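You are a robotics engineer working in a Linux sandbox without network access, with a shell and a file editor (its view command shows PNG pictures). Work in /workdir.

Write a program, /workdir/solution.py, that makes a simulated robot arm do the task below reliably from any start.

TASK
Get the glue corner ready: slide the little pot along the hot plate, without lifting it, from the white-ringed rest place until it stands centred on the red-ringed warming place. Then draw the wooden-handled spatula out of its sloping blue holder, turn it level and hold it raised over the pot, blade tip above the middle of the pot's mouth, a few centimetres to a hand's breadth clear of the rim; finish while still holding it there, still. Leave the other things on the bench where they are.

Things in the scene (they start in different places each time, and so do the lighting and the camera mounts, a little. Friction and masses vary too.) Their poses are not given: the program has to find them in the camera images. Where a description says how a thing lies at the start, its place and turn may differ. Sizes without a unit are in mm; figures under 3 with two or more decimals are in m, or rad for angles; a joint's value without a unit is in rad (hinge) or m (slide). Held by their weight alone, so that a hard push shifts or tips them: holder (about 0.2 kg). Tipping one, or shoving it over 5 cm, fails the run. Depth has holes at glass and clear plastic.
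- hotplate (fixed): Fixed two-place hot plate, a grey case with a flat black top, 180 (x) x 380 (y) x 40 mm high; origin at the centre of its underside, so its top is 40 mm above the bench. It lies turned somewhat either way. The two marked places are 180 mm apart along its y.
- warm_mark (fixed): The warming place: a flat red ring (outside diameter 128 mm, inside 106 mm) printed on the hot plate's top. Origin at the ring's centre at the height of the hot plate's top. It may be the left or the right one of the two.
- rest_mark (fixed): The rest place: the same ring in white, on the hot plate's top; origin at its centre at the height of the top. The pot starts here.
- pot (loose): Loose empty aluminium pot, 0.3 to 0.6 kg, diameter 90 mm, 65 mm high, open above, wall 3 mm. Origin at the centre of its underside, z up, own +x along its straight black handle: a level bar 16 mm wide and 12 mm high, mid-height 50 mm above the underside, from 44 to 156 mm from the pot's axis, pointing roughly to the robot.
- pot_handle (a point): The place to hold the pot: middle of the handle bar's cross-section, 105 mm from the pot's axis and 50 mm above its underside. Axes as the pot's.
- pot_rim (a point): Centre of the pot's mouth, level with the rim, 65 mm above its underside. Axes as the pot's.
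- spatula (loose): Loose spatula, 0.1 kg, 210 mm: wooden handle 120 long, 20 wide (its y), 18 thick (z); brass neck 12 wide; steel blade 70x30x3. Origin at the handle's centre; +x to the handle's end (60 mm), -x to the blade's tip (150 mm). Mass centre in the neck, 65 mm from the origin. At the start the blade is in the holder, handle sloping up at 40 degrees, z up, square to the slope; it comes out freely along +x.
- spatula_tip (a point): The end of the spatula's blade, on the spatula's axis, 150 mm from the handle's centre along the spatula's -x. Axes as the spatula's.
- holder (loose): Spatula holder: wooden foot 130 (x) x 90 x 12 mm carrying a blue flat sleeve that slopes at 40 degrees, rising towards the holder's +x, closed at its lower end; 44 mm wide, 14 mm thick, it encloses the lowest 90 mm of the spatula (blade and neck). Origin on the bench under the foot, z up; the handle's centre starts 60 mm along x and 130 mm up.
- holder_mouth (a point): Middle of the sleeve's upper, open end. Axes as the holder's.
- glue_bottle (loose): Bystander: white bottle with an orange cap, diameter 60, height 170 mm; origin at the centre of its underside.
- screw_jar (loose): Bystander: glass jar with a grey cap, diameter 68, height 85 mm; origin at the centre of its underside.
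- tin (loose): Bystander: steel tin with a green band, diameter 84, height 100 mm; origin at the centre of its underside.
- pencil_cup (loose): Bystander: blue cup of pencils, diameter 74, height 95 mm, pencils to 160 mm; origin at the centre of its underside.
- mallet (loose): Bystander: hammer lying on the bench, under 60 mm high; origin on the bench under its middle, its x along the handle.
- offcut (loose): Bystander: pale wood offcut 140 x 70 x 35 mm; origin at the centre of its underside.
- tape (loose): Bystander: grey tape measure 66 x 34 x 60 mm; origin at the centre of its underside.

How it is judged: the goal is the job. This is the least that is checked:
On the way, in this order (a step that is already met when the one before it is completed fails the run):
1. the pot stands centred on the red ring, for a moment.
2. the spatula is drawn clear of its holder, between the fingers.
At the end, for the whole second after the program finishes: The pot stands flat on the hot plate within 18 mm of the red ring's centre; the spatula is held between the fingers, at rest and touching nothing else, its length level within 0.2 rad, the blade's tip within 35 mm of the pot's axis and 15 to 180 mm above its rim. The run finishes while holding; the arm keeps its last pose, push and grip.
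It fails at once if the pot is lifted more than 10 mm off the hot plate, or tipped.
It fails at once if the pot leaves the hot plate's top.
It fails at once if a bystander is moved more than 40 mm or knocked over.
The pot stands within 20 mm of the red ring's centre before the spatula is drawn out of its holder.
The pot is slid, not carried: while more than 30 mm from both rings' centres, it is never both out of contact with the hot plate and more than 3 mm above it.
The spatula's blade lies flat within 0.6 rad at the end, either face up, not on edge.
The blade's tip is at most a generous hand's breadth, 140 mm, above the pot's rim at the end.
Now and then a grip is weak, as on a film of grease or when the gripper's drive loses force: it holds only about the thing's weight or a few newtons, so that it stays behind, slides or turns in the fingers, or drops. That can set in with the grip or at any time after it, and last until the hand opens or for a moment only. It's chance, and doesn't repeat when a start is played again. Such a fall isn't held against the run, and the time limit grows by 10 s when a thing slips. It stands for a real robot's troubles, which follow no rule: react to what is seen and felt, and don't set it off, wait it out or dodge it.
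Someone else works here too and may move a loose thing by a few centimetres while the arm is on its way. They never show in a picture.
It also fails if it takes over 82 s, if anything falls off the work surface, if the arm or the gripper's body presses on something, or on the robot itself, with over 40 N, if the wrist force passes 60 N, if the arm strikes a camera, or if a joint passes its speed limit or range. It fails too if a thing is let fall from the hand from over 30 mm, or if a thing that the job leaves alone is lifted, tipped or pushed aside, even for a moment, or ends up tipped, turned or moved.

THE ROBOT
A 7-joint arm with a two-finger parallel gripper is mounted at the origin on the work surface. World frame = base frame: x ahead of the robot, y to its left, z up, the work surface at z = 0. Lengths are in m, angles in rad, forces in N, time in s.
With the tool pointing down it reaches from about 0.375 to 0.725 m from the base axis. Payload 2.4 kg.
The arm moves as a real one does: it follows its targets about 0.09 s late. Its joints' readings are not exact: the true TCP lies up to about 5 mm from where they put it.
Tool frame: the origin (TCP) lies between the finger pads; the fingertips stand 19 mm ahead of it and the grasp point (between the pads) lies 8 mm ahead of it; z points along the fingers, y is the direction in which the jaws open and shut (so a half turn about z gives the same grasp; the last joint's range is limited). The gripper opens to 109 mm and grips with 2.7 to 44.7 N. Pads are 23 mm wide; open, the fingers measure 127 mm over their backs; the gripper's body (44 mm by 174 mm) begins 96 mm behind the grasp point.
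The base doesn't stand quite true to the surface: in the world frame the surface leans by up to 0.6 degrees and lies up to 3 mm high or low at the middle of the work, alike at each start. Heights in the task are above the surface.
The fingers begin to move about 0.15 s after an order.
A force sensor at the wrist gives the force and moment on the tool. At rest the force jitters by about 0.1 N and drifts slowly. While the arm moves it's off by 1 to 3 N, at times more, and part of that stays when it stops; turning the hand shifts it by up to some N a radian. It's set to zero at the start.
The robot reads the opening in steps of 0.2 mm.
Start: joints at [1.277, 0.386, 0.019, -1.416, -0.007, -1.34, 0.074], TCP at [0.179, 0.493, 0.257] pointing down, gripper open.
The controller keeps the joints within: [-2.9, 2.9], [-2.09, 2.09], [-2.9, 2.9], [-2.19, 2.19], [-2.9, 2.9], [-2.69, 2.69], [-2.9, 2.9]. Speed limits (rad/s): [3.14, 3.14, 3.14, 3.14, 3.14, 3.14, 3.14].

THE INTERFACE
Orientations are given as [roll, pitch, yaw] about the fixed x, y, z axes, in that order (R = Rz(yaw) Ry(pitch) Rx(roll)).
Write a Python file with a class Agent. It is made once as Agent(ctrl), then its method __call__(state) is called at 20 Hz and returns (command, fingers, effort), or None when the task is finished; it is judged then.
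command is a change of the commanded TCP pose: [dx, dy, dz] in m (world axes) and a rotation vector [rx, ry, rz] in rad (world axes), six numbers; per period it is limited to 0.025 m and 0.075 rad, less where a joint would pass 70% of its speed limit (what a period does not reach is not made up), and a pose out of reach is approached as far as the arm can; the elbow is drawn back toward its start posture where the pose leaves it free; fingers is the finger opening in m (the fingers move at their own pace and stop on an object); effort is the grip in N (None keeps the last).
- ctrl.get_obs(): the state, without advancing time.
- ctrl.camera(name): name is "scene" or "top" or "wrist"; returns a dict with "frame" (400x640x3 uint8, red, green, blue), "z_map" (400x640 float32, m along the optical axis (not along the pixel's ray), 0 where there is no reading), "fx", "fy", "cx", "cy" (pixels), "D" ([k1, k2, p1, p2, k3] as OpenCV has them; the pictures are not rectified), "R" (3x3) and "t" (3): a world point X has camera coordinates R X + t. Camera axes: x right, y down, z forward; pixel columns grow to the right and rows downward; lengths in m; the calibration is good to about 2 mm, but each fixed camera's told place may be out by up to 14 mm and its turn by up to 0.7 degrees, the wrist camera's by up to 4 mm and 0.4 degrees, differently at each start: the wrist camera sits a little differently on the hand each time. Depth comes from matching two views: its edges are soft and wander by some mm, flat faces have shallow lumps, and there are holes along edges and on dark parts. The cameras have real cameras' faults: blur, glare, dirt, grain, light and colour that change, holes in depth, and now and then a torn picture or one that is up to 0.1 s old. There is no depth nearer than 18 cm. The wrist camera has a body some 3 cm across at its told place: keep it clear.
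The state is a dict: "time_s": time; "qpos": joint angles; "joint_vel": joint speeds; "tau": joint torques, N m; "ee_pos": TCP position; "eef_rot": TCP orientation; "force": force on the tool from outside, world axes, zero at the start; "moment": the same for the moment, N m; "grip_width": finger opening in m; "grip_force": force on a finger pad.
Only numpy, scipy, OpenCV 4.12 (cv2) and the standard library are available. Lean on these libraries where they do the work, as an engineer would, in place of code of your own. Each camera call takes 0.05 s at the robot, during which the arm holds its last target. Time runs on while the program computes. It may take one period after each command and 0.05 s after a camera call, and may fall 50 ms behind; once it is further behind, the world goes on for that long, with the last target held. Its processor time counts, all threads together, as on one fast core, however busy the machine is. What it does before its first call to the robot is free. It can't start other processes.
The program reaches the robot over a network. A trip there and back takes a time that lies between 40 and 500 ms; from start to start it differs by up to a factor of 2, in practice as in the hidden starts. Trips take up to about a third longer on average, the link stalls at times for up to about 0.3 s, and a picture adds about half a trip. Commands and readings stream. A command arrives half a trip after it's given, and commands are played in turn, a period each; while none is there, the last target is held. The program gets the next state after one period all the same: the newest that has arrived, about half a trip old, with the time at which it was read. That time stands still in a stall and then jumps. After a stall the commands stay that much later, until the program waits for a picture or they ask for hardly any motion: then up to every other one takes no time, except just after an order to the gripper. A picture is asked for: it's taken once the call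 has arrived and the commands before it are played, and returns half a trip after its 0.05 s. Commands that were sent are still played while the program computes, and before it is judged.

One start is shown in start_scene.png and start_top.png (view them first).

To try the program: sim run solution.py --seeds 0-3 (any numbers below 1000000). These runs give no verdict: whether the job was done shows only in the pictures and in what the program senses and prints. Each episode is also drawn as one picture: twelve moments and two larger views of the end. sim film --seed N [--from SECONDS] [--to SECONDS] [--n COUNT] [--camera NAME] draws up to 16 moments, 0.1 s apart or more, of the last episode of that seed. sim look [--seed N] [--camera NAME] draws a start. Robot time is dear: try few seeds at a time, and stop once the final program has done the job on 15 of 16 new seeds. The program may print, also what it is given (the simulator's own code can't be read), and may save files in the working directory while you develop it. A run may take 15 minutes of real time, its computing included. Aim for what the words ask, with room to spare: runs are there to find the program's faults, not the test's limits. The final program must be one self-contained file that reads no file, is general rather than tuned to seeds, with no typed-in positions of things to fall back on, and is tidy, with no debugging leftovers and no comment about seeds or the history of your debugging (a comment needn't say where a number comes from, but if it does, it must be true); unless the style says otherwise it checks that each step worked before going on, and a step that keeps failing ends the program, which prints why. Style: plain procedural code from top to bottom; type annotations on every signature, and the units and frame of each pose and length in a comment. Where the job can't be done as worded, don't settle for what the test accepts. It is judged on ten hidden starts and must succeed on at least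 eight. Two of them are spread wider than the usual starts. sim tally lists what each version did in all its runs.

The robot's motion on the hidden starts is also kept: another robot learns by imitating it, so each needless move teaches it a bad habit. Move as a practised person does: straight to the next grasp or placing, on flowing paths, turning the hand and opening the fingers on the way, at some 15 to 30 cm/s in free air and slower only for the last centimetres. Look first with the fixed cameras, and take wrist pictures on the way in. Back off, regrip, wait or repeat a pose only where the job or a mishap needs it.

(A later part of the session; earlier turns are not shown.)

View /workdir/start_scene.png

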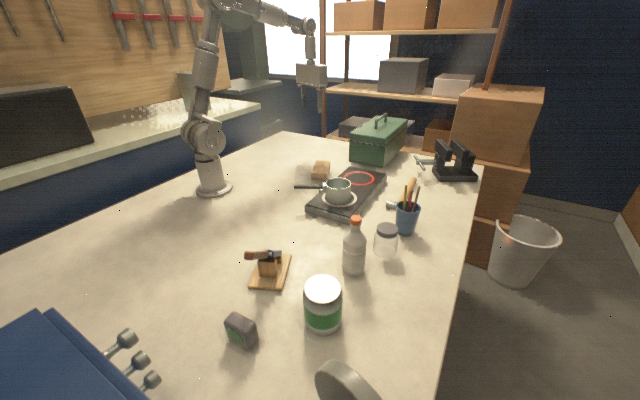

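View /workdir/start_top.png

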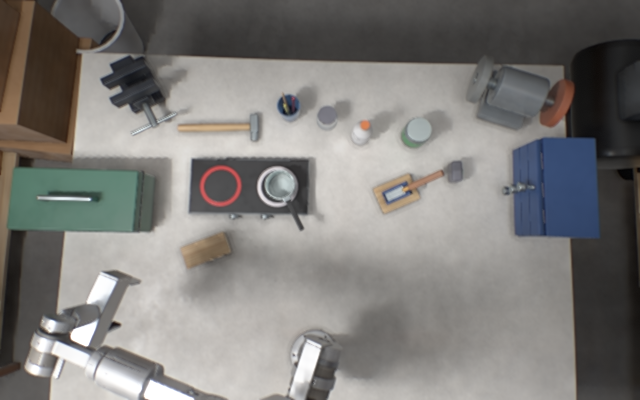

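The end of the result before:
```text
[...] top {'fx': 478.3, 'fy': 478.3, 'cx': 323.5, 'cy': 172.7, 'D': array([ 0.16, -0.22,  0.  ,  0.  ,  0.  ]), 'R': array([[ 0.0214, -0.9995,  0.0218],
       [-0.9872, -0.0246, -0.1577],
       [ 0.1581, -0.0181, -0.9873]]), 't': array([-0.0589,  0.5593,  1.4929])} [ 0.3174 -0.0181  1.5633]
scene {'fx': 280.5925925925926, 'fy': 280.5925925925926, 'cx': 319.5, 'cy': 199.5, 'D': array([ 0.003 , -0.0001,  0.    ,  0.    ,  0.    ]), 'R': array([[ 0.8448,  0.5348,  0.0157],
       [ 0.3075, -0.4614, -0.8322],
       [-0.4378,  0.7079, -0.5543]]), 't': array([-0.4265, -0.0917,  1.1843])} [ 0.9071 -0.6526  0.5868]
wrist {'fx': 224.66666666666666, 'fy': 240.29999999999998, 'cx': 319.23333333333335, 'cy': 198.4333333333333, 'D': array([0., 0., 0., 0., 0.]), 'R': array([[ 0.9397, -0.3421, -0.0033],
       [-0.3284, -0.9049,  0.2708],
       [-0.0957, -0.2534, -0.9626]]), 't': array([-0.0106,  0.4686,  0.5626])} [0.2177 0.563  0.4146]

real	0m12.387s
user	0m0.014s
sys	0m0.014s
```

```bash
cd /workdir; i=0; for t in 03590 03746 00272 05222 02107 03608 05892 03159 04499 02344; do mv data/start_-0.$t.pkl data/s$i.pkl; i=$((i+1)); done
cat > viz.py <<'E'
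import pickle,numpy as np,cv2
np.set_printoptions(precision=4,suppress=True,linewidth=160)
def cloud(c):
    K=np.array([[c['fx'],0,c['cx']],[0,c['fy'],c['cy']],[0,0,1]])
    u,v=np.meshgrid(np.arange(640.),np.arange(400.))
    r=cv2.undistortPoints(np.stack([u,v],-1).reshape(-1,1,2),K,c['D']).reshape(400,640,2)
    r=np.dstack([r,np.ones((400,640))])
    return (r*c['z_map'][...,None]-c['t'])@c['R']
def hm(c,lo=-0.03,hi=0.2):
    P=cloud(c); h=cv2.applyColorMap((np.clip((P[...,2]-lo)/(hi-lo),0,1)*255).astype('uint8'),cv2.COLORMAP_TURBO); h[c['z_map']==0]=0; return h
E
python3 -c "
from viz import *
rows=[]
for i in range(10):
  c=pickle.load(open(f'data/s{i}.pkl','rb'))['top']
  rows.append(cv2.resize(np.hstack([c['frame'][90:270,170:500,::-1],hm(c)[90:270,170:500]]),None,fx=2.4,fy=2.4,interpolation=cv2.INTER_NEAREST))
cv2.imwrite('m.png',np.vstack(rows[:5]));cv2.imwrite('m2.png',np.vstack(rows[5:]))
rows=[]
for i in [1,6,8]:
  d=pickle.load(open(f'data/s{i}.pkl','rb'))
  rows.append(np.vstack([d['scene']['frame'][...,::-1],hm(d['scene']),d['wrist']['frame'][...,::-1],hm(d['wrist'])]))
cv2.imwrite('m3.png',np.hstack(rows))
"
```

View /workdir/m.png

View /workdir/m2.png

View /workdir/m3.png

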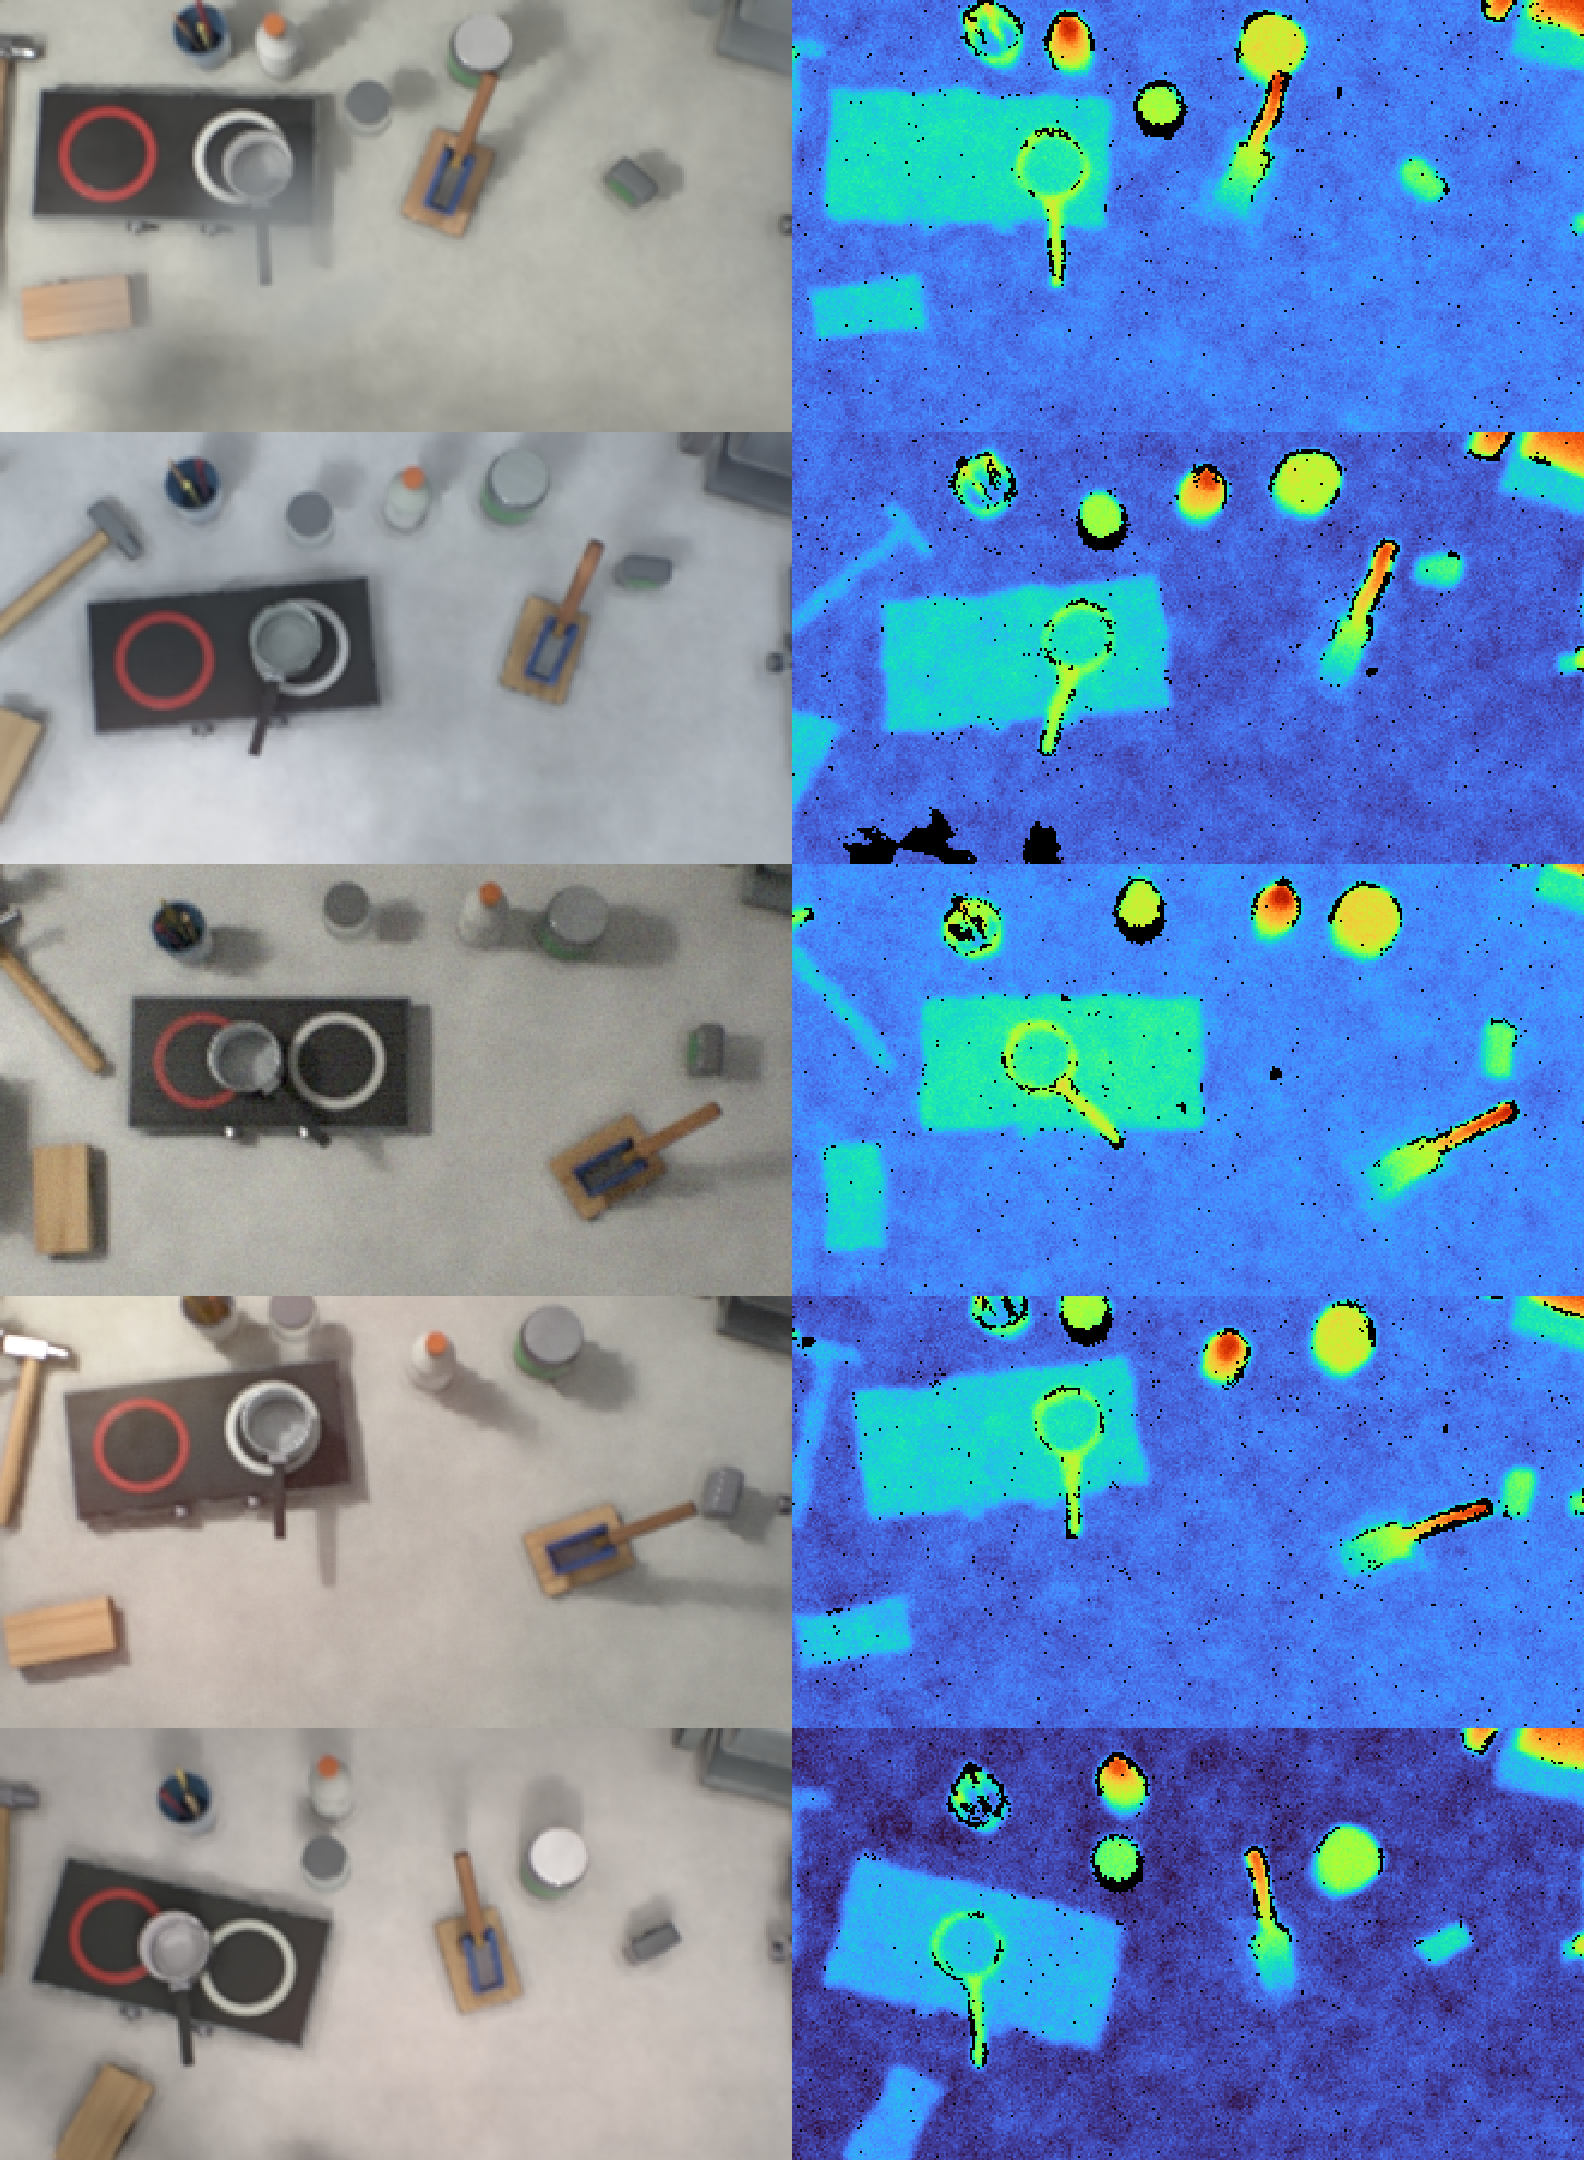

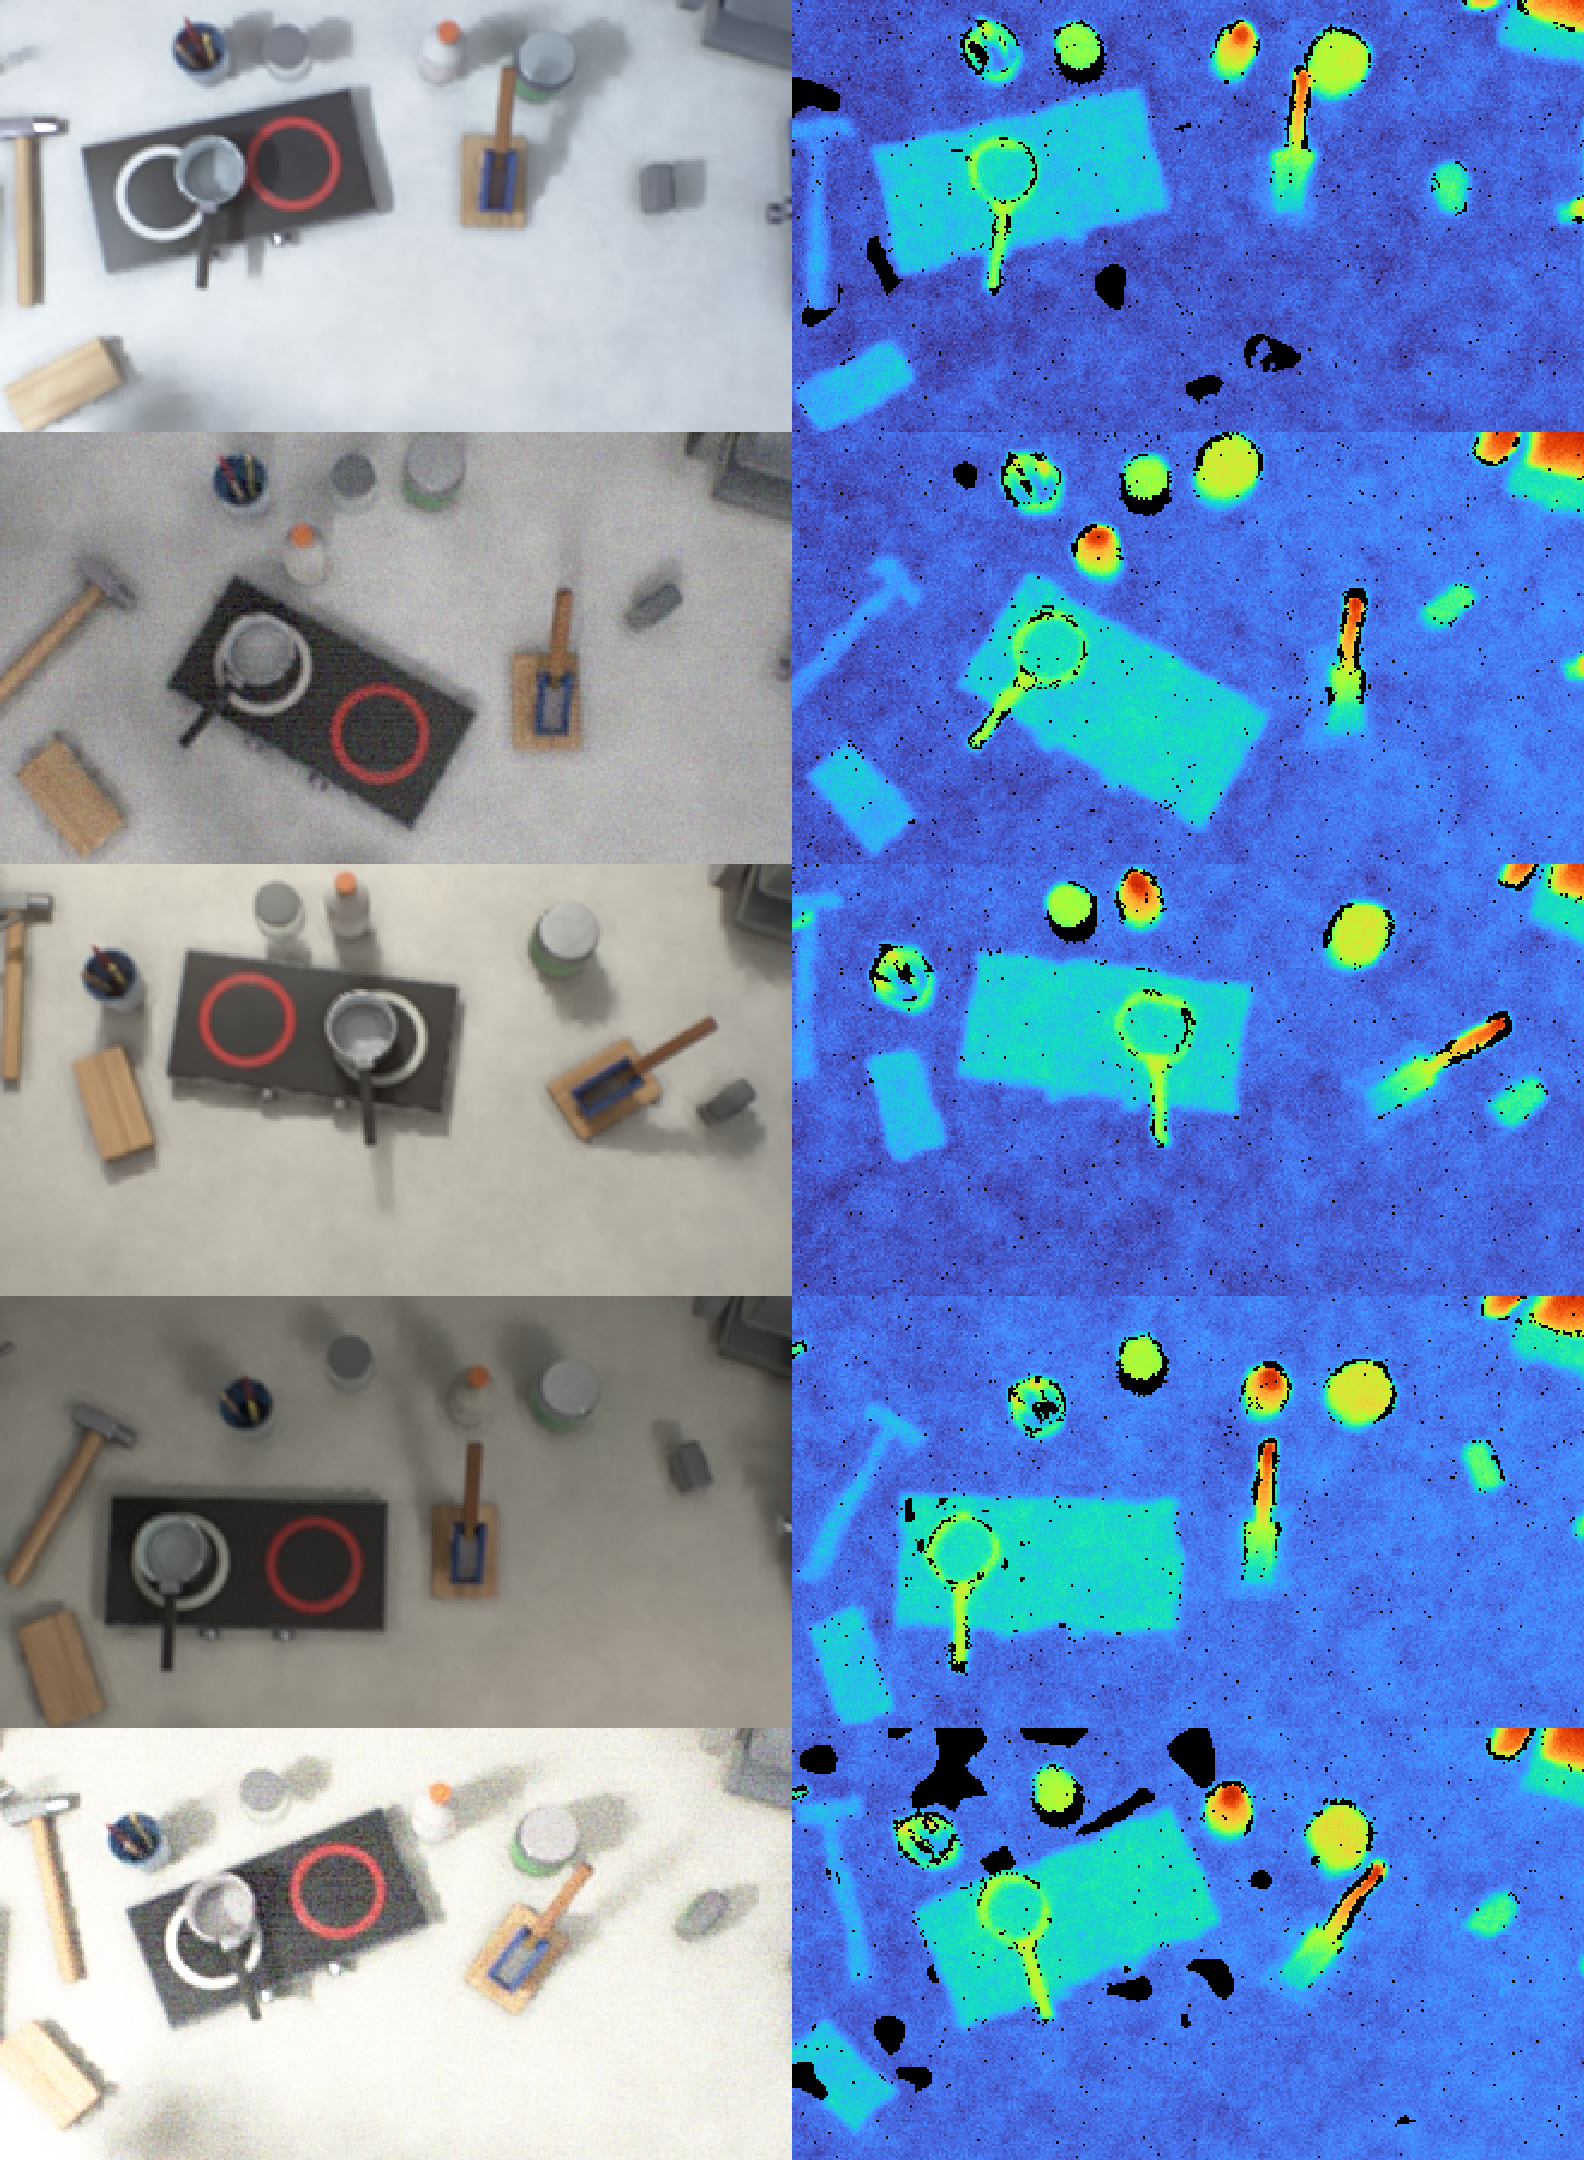

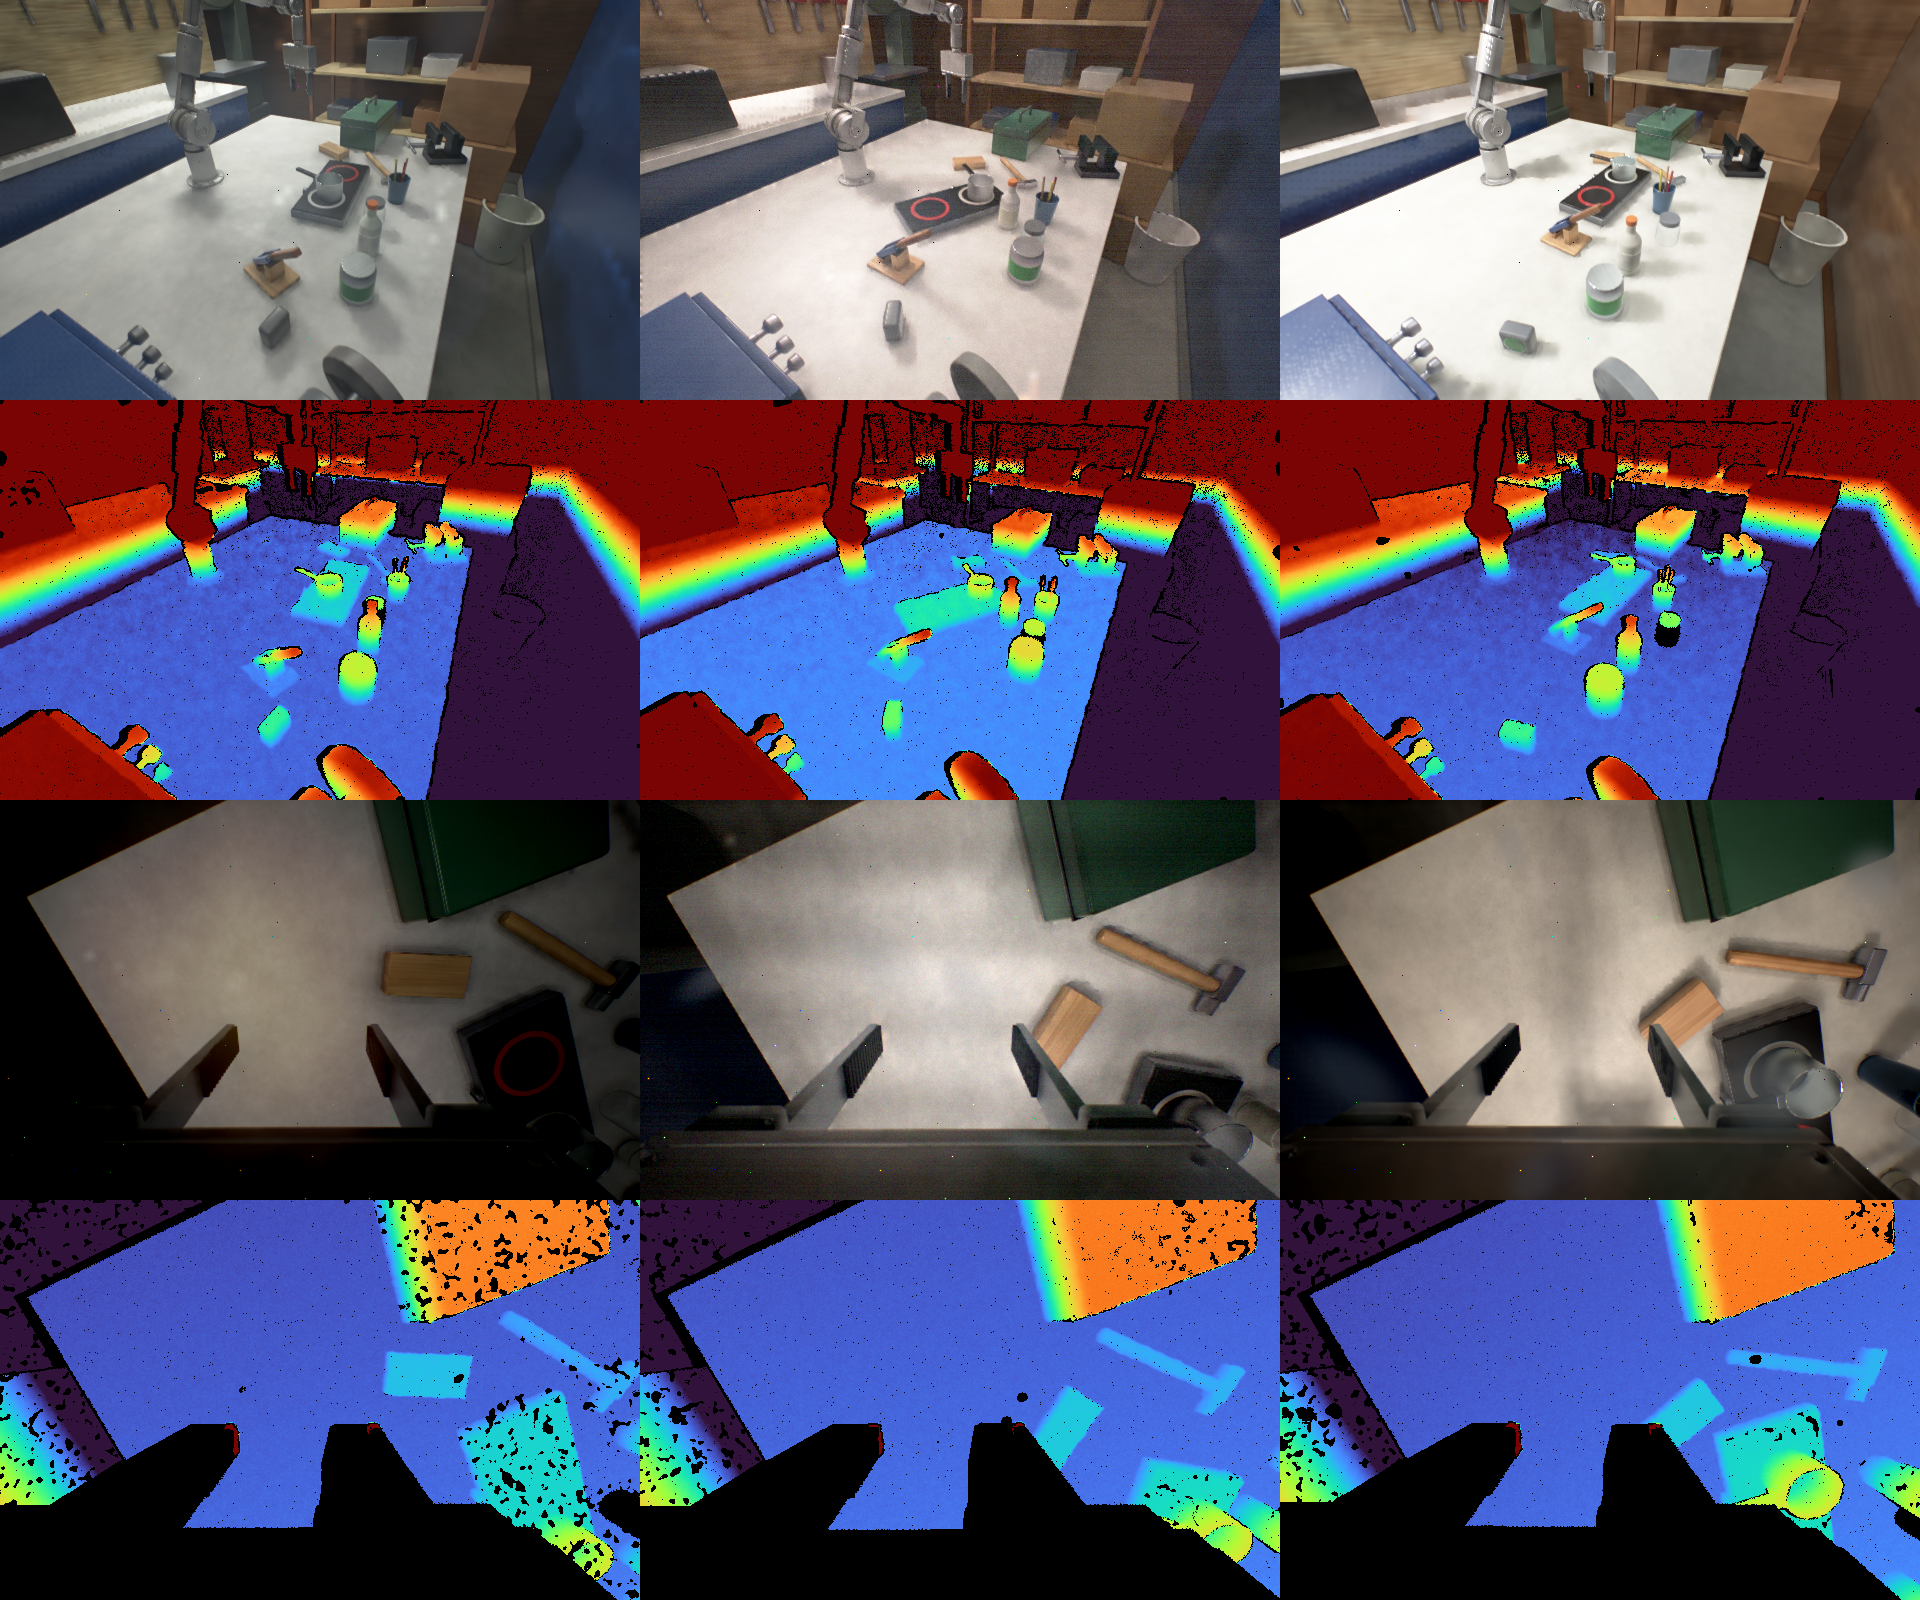

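```bash
cd /workdir; cat > p1.py <<'E'
"""Slide the pot onto the red ring, then hold the spatula level above it.

Units are m, rad, s and N. "World" is the robot's base frame. "Bench frame" has the
world's x and y, with the height above the bench's surface as its third coordinate.
"""
from functools import lru_cache
from typing import Any, Callable, Generator, Optional

import cv2
import numpy as np
from scipy import ndimage
from scipy.optimize import least_squares
from scipy.spatial.transform import Rotation

Array = np.ndarray
Pose = tuple[Array, Rotation]  # position (m) and orientation; world unless stated
View = dict[str, Any]  # one picture with its point cloud, see make_view
Rig = dict[str, Any]  # the robot's link, readings and targets, see Agent
Order = tuple[Array, float, float]  # pose change (m, rad; world), opening (m), grip (N)
Steps = Generator[Order, None, Any]  # yields one order per period

cv2.setNumThreads(1)

# Sizes of the things (m); heights are above the bench.
PLATE_TOP = 0.040
RING_RADIUS = 0.0585  # middle of the printed band
POT_RADIUS = 0.0435  # middle of the wall
RIM_HEIGHT = PLATE_TOP + 0.065
BAR_HEIGHT = PLATE_TOP + 0.050  # middle of the pot's handle
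SEATED_HEIGHT = 0.130  # the spatula's origin while it is in the holder
SLOPE = np.radians(40.0)  # rad, of the sleeve above the horizontal
TIP = 0.150  # from the spatula's origin to its tip
# Boxes as (centre, half sizes), m, spatula frame.
HANDLE_BOX = (np.array([0.0, 0.0, 0.0]), np.array([0.060, 0.010, 0.009]))
BLADE_BOX = (np.array([-0.115, 0.0, 0.0]), np.array([0.035, 0.015, 0.0015]))
NECK_BOX = (np.array([-0.070, 0.0, 0.0]), np.array([0.010, 0.006, 0.003]))
SLEEVE_BOX = (np.array([-0.107, 0.0, 0.0]), np.array([0.047, 0.022, 0.006]))

# Maps of the work area: first cell's (x, y) and cell size in m, world; cells along x and y.
MAP_ORIGIN = np.array([0.10, -0.80])
CELL = 0.004
MAP_SHAPE = (225, 370)

UP = np.array([0.0, 0.0, 1.0])


# ---------------------------------------------------------------- geometry

def wrap(angle: Any) -> Any:
    """Bring angles (rad) into [-pi, pi)."""
    return (angle + np.pi) % (2 * np.pi) - np.pi


def heading(yaw: float) -> Array:
    """Level unit vector (world) at a yaw (rad)."""
    return np.array([np.cos(yaw), np.sin(yaw), 0.0])


def aimed(yaw: float, rise: float) -> Rotation:
    """Frame (world) with level y whose x points along yaw and rises by rise (rad)."""
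    return Rotation.from_euler("yz", [-rise, yaw])


def aim_of(turn: Rotation) -> tuple[float, float]:
    """Yaw and rise (rad, world) of a frame's x axis."""
    x, y, z = turn.apply([1.0, 0.0, 0.0])
    return float(np.arctan2(y, x)), float(np.arctan2(z, np.hypot(x, y)))


def compose(outer: Pose, inner: Pose) -> Pose:
    """Express inner, a pose (m) in outer's own frame, in the frame outer is given in."""
    return outer[0] + outer[1].apply(inner[0]), outer[1] * inner[1]


def invert(pose: Pose) -> Pose:
    """The parent frame's pose (m) in the frame of pose."""
    return -pose[1].inv().apply(pose[0]), pose[1].inv()


def localise(points: Array, pose: Pose) -> Array:
    """Points (m, in the frame pose is given in) in pose's own frame."""
    return (points - pose[0]) @ pose[1].as_matrix()


def box_distance(points: Array, boxes: list[tuple[Array, Array]]) -> Array:
    """Signed distance (m) from points to the nearest box, all in one frame."""
    gaps = [np.abs(points - centre) - half for centre, half in boxes]
    return np.min([np.linalg.norm(np.maximum(gap, 0), axis=-1) + np.minimum(gap.max(axis=-1), 0)
                   for gap in gaps], axis=0)


def thin_out(rows: Array, count: int) -> Array:
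    """At most count evenly spread rows."""
    return rows[np.linspace(0, len(rows) - 1, min(count, len(rows))).astype(int)]


# ---------------------------------------------------------------- pictures

@lru_cache(maxsize=None)
def pixel_rays(lens: tuple[float, ...], shape: tuple[int, int]) -> Array:
    """Each pixel's ray (camera frame, unit depth); lens is fx, fy, cx, cy and D."""
    fx, fy, cx, cy = lens[:4]
    matrix = np.array([[fx, 0, cx], [0, fy, cy], [0, 0, 1]])
    pixels = np.indices(shape, dtype=np.float32)[::-1].reshape(2, -1).T
    flat = cv2.undistortPoints(pixels[:, None].copy(), matrix, np.array(lens[4:]))[:, 0]
    return np.column_stack([flat, np.ones(len(flat), np.float32)])


def cell_of(xy: Array) -> tuple[Array, Array]:
    """Map indices of places (m, world), held at the map's border."""
    index = np.rint((xy - MAP_ORIGIN) / CELL).astype(int)
    return np.clip(index[..., 0], 0, MAP_SHAPE[0] - 1), np.clip(index[..., 1], 0, MAP_SHAPE[1] - 1)


def highest_map(xy: Array, values: Array) -> Array:
    """Map of the largest value seen at each place (m, world); NaN where there is none."""
    grid = np.full(MAP_SHAPE[0] * MAP_SHAPE[1], -np.inf, np.float32)
    np.maximum.at(grid, np.ravel_multi_index(cell_of(xy), MAP_SHAPE), values.astype(np.float32))
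    grid = grid.reshape(MAP_SHAPE)
    grid[[0, -1], :] = grid[:, [0, -1]] = -np.inf
    return np.where(np.isfinite(grid), grid, np.nan)


def fit_bench(points: Array) -> Array:
    """Coefficients (a, b, c) of the bench's plane z = a x + b y + c (m, world)."""
    points = thin_out(points, 6000)
    points = points[(np.abs(points[:, 2]) < 0.06) & (np.hypot(points[:, 0], points[:, 1]) < 0.9)]
    if len(points) < 50:
        return np.zeros(3)
    design = np.column_stack([points[:, :2], np.ones(len(points))])
    plane = np.array([0.0, 0.0, np.percentile(points[:, 2], 25)])
    for band in (0.018, 0.012, 0.008):  # m
        flat = np.abs(design @ plane - points[:, 2]) < band
        plane = np.linalg.lstsq(design[flat], points[flat, 2], rcond=None)[0]
    return plane


def make_view(shot: dict[str, Any], shift: Array) -> View:
    """Turn a picture into points and a height map; shift (m, world x, y) corrects the camera."""
    turn = np.asarray(shot["R"], np.float32)
    eye = (-turn.T @ shot["t"] + [*shift, 0.0]).astype(np.float32)  # m, world
    lens = (shot["fx"], shot["fy"], shot["cx"], shot["cy"], *shot["D"])
    rays = pixel_rays(lens, shot["z_map"].shape) @ turn  # world
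    depth = shot["z_map"].ravel()
    seen = np.flatnonzero((depth > 0) & (depth < 2.0))
    points = rays.take(seen, axis=0) * depth[seen, None] + eye
    bench = fit_bench(points)
    points[:, 2] -= points[:, 0] * bench[0] + points[:, 1] * bench[1] + bench[2]
    return {"eye": eye, "rays": rays, "bench": bench, "seen": seen,
            "colours": cv2.GaussianBlur(shot["frame"], (3, 3), 0).reshape(-1, 3),
            "points": points,  # m, bench frame, one for each pixel in "seen"
            "heights": highest_map(points[:, :2], points[:, 2])}  # m above the bench


def to_world(view: View, point: Array) -> Array:
    """A point (m) of the view's bench frame in the world."""
    return point + UP * (view["bench"] @ [point[0], point[1], 1.0])


def band_share(marks: Array, inner: float, outer: float) -> Array:
    """For each map cell, the mean of marks between two radii (m) around it."""
    reach = int(outer / CELL) + 1
    radius = np.hypot(*np.mgrid[-reach:reach + 1, -reach:reach + 1]) * CELL
    kernel = ((radius >= inner) & (radius <= outer)).astype(np.float32)
    return cv2.filter2D(marks.astype(np.float32), -1, kernel / kernel.sum())


def best_place(score: Array, near: Optional[Array], radius: float) -> tuple[Array, float]:
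    """Place (m, world x, y) and value of a map's peak, within radius (m) of near if given."""
    places = np.moveaxis(np.indices(MAP_SHAPE), 0, -1).reshape(-1, 2) * CELL + MAP_ORIGIN
    score = score.ravel()
    if near is not None:
        score = np.where(np.hypot(*(places - near[:2]).T) < radius, score, -np.inf)
    return places[score.argmax()], float(score.max())


# ---------------------------------------------------------------- finding the things

def find_ring(view: View, near: Optional[Array]) -> Optional[Array]:
    """Centre of the red ring (m, world), sought around near (m, world) if given."""
    red, green, blue = view["colours"].T.astype(np.float32)
    redness = (red - green - np.abs(green - blue)) / (red + 12.0)
    rays = view["rays"][(redness > 0.17) & (view["rays"][:, 2] < -0.2)]
    normal = np.array([-view["bench"][0], -view["bench"][1], 1.0])
    ranges = (view["bench"][2] + PLATE_TOP - view["eye"] @ normal) / (rays @ normal)
    spots = (view["eye"] + rays * ranges[:, None])[:, :2]  # m, world, on the plate's top
    marks = highest_map(spots, np.ones(len(spots))) > 0
    score = (band_share(marks, 0.053, 0.064) - band_share(marks, 0.030, 0.046)
             - band_share(marks, 0.071, 0.082))
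    centre, quality = best_place(score, near, 0.06)
    if quality < 0.25:
        return None
    spots = thin_out(spots[np.abs(np.hypot(*(spots - centre).T) - RING_RADIUS) < 0.013], 600)
    fit = least_squares(lambda xy: np.hypot(*(spots - xy).T) - RING_RADIUS, centre)
    return to_world(view, np.array([*fit.x, PLATE_TOP]))


def find_pot(view: View, near: Array, radius: float) -> Optional[Pose]:
    """The pot's pose (m, world), sought within radius (m) of near (m, world)."""
    heights = view["heights"]
    raised = np.abs(heights - 0.095) < 0.027
    plate = np.abs(heights - PLATE_TOP) < 0.014
    score = (band_share(ndimage.binary_dilation(raised), 0.040, 0.047)
             - band_share(heights > 0.07, 0.0, 0.026) + 0.5 * band_share(plate, 0.056, 0.072))
    centre, quality = best_place(score, near, radius)
    if quality < 0.7:
        return None
    points = view["points"]
    spots = points[np.abs(points[:, 2] - 0.096) < 0.02, :2]  # m, world
    spread = np.hypot(*(spots - centre).T)
    wall = thin_out(spots[np.abs(spread - POT_RADIUS) < 0.010], 400)
    bar = thin_out(spots[(spread > 0.062) & (spread < 0.155)], 800)
    yaws = np.radians(np.arange(0.0, 360.0, 2.0))
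    along = np.stack([np.cos(yaws), np.sin(yaws)], axis=-1)[:, None]
    across = along[..., ::-1] * [-0.022, 0.022]
    line = centre + along * np.linspace(0.06, 0.15, 24)[:, None]
    fill = (1.0 * raised[cell_of(line)] - raised[cell_of(line + across)]
            - raised[cell_of(line - across)]).mean(axis=1)
    fill = ndimage.uniform_filter1d(fill, 3, mode="wrap")
    yaw = yaws[fill.argmax()]
    bar = bar[(np.abs((bar - centre) @ heading(yaw + np.pi / 2)[:2]) < 0.018)
              & ((bar - centre) @ heading(yaw)[:2] > 0)]
    if fill.max() < 0.25 or len(bar) < 15 or len(wall) < 30:
        return None
    centre = least_squares(lambda xy: np.hypot(*(wall - xy).T) - POT_RADIUS, centre,
                           loss="soft_l1", f_scale=0.003).x
    offset = bar.mean(axis=0) - centre
    return to_world(view, np.array([*centre, PLATE_TOP])), aimed(np.arctan2(offset[1], offset[0]), 0.0)


def find_seated_spatula(view: View, near: Optional[Array]) -> Optional[Pose]:
    """Pose (m, world) of the spatula in its holder, sought around near (m, world) if given."""
    heights = view["heights"]
    crest = SEATED_HEIGHT + 0.009 / np.cos(SLOPE)  # m above the bench, over the origin
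    places = np.argwhere(np.abs(heights - crest) < 0.006) * CELL + MAP_ORIGIN
    if near is not None:
        places = places[np.hypot(*(places - near[:2]).T) < 0.12]
    places = places[band_share(heights > 0.11, 0.02, 0.04)[cell_of(places)] < 0.45]
    if len(places) == 0:
        return None
    yaws = np.radians(np.arange(0.0, 360.0, 5.0))
    along = np.stack([np.cos(yaws), np.sin(yaws)], axis=-1)[:, None]
    across = along[..., ::-1] * [-0.034, 0.034]
    run = np.linspace(-0.11, 0.034, 16)  # m, level, from the origin towards the handle's end
    ramp = crest + run * np.tan(SLOPE) - 0.006 * (run < -0.05)
    line = places[:, None, None] + along * run[:, None]
    score = (1.0 * (np.abs(heights[cell_of(line)] - ramp) < 0.011)
             - (heights[cell_of(line + across)] > ramp - 0.015)
             - (heights[cell_of(line - across)] > ramp - 0.015)).mean(axis=-1)
    score = ndimage.uniform_filter1d(score, 3, axis=1, mode="wrap")
    place, turn = np.unravel_index(score.argmax(), score.shape)
    if score.max() < 0.55:
        return None
    boxes = [HANDLE_BOX, SLEEVE_BOX]
    guess = np.array([*places[place], yaws[turn]])
    points = view["points"][view["points"][:, 2] > 0.04]
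    points = points[np.hypot(*(points[:, :2] - guess[:2]).T) < 0.14]
    points = thin_out(points[box_distance(localise(points, seated_pose(guess)), boxes) < 0.008], 700)
    fit = least_squares(lambda p: box_distance(localise(points, seated_pose(p)), boxes), guess,
                        loss="soft_l1", f_scale=0.002, x_scale=[1, 1, 10], max_nfev=12)
    origin, frame = seated_pose(fit.x)
    return to_world(view, origin), frame


def seated_pose(place: Array) -> Pose:
    """Pose (m, bench frame) of a spatula in its holder from x, y (m) and yaw (rad)."""
    return np.array([place[0], place[1], SEATED_HEIGHT]), aimed(place[2], SLOPE)
E
cat > t1.py <<'E'
from p1 import *
import pickle,time
np.set_printoptions(precision=4,suppress=True,linewidth=160)
f=lambda p: None if p is None else (p[0],round(np.degrees(aim_of(p[1])[0]),1))
for i in range(10):
  d=pickle.load(open(f'data/s{i}.pkl','rb'))
  for n in ['top','top2','scene']:
    t=[time.process_time()];v=make_view(d[n],np.zeros(2));t+=[time.process_time()]
    r=find_ring(v,None);t+=[time.process_time()];p=find_pot(v,r,0.28) if r is not None else None;t+=[time.process_time()];s=find_seated_spatula(v,None);t+=[time.process_time()]
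    print(i,n,v['bench'],r,*(f(p) or [None]),*(f(s) or [None]),(np.diff(t)*1000).round())
c=d['wrist'];st=d['st'];T=Rotation.from_euler('xyz',st['eef_rot']).as_matrix()
print(T.T@(-c['R'].T@c['t']-st['ee_pos']),c['R']@T)
E
OPENBLAS_NUM_THREADS=1 python3 t1.py
```

```text
0 top [-0.0021 -0.0051  0.0059] [0.6098 0.3224 0.043 ] [0.5858 0.1131 0.0441] -175.7 [ 0.6561 -0.1763  0.1354] -22.7 [52. 19. 15. 58.]
0 top2 [-0.0023 -0.0053  0.0057] [0.6099 0.3224 0.0426] [0.584  0.1139 0.0437] -174.4 [ 0.6478 -0.1741  0.1351] -21.2 [11. 15. 15. 41.]
0 scene [-0.0035  0.0031  0.0157] [0.6044 0.3246 0.0546] [0.5801 0.1125 0.054 ] -175.0 [ 0.6464 -0.1692  0.1429] -21.5 [33. 15. 15. 41.]
1 top [-0.0007  0.0045 -0.0024] [0.5002 0.2426 0.0383] [0.5248 0.079  0.0376] 164.8 [ 0.6023 -0.2924  0.1258] -14.0 [10. 15. 14. 42.]
1 top2 [ 0.0003  0.0042 -0.0027] [0.5002 0.2425 0.0385] [0.5241 0.0818 0.0378] 167.2 [ 0.5983 -0.3021  0.1262] -21.7 [ 8. 16. 14. 38.]
1 scene [ 0.0046 -0.0007 -0.0066] [0.5139 0.2242 0.0356] [0.5384 0.06   0.0358] 165.6 [ 0.6138 -0.3131  0.1264] -16.9 [11. 14. 15. 41.]
2 top [ 0.0037 -0.0022  0.0079] [0.5503 0.222  0.0495] [0.5473 0.1545 0.0496] -137.2 [ 0.4577 -0.385   0.1405] -56.9 [ 9. 16. 15. 38.]
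2 top2 [ 0.0043 -0.002   0.0076] [0.5505 0.2223 0.0495] [0.5475 0.1549 0.0496] -137.5 [ 0.4472 -0.3921  0.1403] -64.4 [ 9. 15. 15. 34.]
2 scene [-0.0002  0.0046  0.0032] None None [ 0.4377 -0.3874  0.1313] -58.7 [ 9. 13.  0. 45.]
3 top [-0.0024 -0.0121  0.0017] [0.5889 0.2689 0.037 ] [0.6154 0.0807 0.0393] -175.7 [ 0.4833 -0.4111  0.1356] -71.8 [ 9. 15. 15. 32.]
3 top2 [-0.0028 -0.0119  0.0019] [0.589  0.2689 0.0371] [0.616  0.0828 0.0392] -174.9 [ 0.4899 -0.4091  0.1354] -65.5 [ 9. 15. 14. 32.]
3 scene [ 0.0036 -0.0096 -0.0084] None None [ 0.4855 -0.3956  0.1271] -68.8 [12. 13.  0. 80.]
4 top [-0.0015 -0.0043 -0.014 ] [0.5566 0.3029 0.0239] [0.5336 0.217  0.0243] -173.3 [ 0.5882 -0.1641  0.1158] 17.6 [ 9. 14. 14. 32.]
4 top2 [-0.0015 -0.0036 -0.014 ] [0.5566 0.3031 0.024 ] [0.5319 0.2169 0.0244] -174.5 [ 0.5867 -0.1635  0.1157] 17.9 [10. 15. 14. 35.]
4 scene [-0.004  -0.0057  0.0127] None None [ 0.5917 -0.1725  0.1413] 16.1 [11. 13.  0. 66.]
5 top [ 0.0016 -0.0053 -0.0066] [0.5913 0.0628 0.034 ] [0.5717 0.1675 0.0335] 176.0 [ 0.6488 -0.2158  0.1256] -0.5 [ 9. 15. 15. 35.]
5 top2 [ 0.0006 -0.0049 -0.0065] [0.5914 0.0627 0.0336] [0.5729 0.167  0.033 ] 175.8 [ 0.6451 -0.2248  0.125 ] -4.9 [ 8. 14. 15. 40.]
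5 scene [-0.0029 -0.0101  0.0038] [0.5901 0.0575 0.0415] [0.5718 0.1618 0.0405] 175.6 [ 0.6499 -0.2219  0.1342] -1.3 [10. 15. 15. 38.]
6 top [ 0.005  -0.0133 -0.004 ] [ 0.4254 -0.0621  0.039 ] [0.5259 0.1023 0.0373] 143.2 [ 0.5567 -0.2792  0.1325] 2.0 [ 9. 15. 14. 34.]
6 top2 [ 0.0048 -0.0128 -0.0039] [ 0.4255 -0.0624  0.0389] [0.5252 0.1008 0.0373] 143.4 [ 0.5586 -0.28    0.1323] 2.5 [ 9. 14. 15. 38.]
6 scene [ 0.0061 -0.0031  0.0052] [ 0.4253 -0.0606  0.048 ] [0.5261 0.0981 0.0481] 143.5 [ 0.5542 -0.2806  0.1395] 1.8 [11. 15. 15. 40.]
7 top [ 0.0125 -0.0059 -0.0091] [0.6121 0.1551 0.0377] [ 0.5983 -0.0021  0.0385] -174.4 [ 0.5871 -0.4019  0.1307] -49.5 [ 8. 14. 14. 40.]
7 top2 [ 0.0119 -0.0067 -0.0093] [0.6123 0.1551 0.037 ] [ 0.5973 -0.0035  0.0379] -175.1 [ 0.5847 -0.4052  0.1304] -60.0 [ 9. 15. 15. 35.]
7 scene [-0.0045 -0.0021  0.008 ] [0.6045 0.1631 0.0449] [0.5881 0.0043 0.0453] -173.9 [ 0.5637 -0.3908  0.1363] -58.2 [10. 15. 15. 39.]
8 top [ 0.0017 -0.0066  0.0017] [0.4528 0.0398 0.0422] [0.4609 0.2264 0.041 ] -179.1 [ 0.5612 -0.1734  0.1338] -6.0 [ 9. 15. 15. 34.]
8 top2 [ 0.0024 -0.0066  0.0013] [0.4527 0.0396 0.0421] [0.4609 0.2255 0.0409] -179.1 [ 0.5568 -0.1733  0.1338] -4.6 [ 9. 15. 15. 40.]
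8 scene [ 0.009  -0.0139 -0.0139] [0.4616 0.0447 0.0297] [0.4742 0.2261 0.0273] 177.7 [ 0.5634 -0.1604  0.1234] 1.3 [ 9. 14. 14. 42.]
9 top [ 0.0036 -0.0072  0.0007] [0.6215 0.0295 0.0427] [0.5858 0.1785 0.0415] -161.3 [ 0.5992 -0.2699  0.1347] -36.9 [ 8. 15. 15. 34.]
9 top2 [ 0.0038 -0.0081  0.0004] [0.6216 0.0293 0.0425] [0.5888 0.1789 0.0412] -161.3 [ 0.6033 -0.2602  0.1348] -33.6 [ 9. 14. 14. 34.]
9 scene [0.0048 0.0029 0.0041] [0.6011 0.0264 0.0471] [0.5642 0.1733 0.0473] -160.8 [ 0.5809 -0.2774  0.1361] -33.1 [11. 14. 14. 34.]
[ 0.0787  0.0123 -0.1575] [[ 0.0006  1.      0.0006]
 [-0.9633  0.0008 -0.2686]
 [-0.2686 -0.0004  0.9633]]
```

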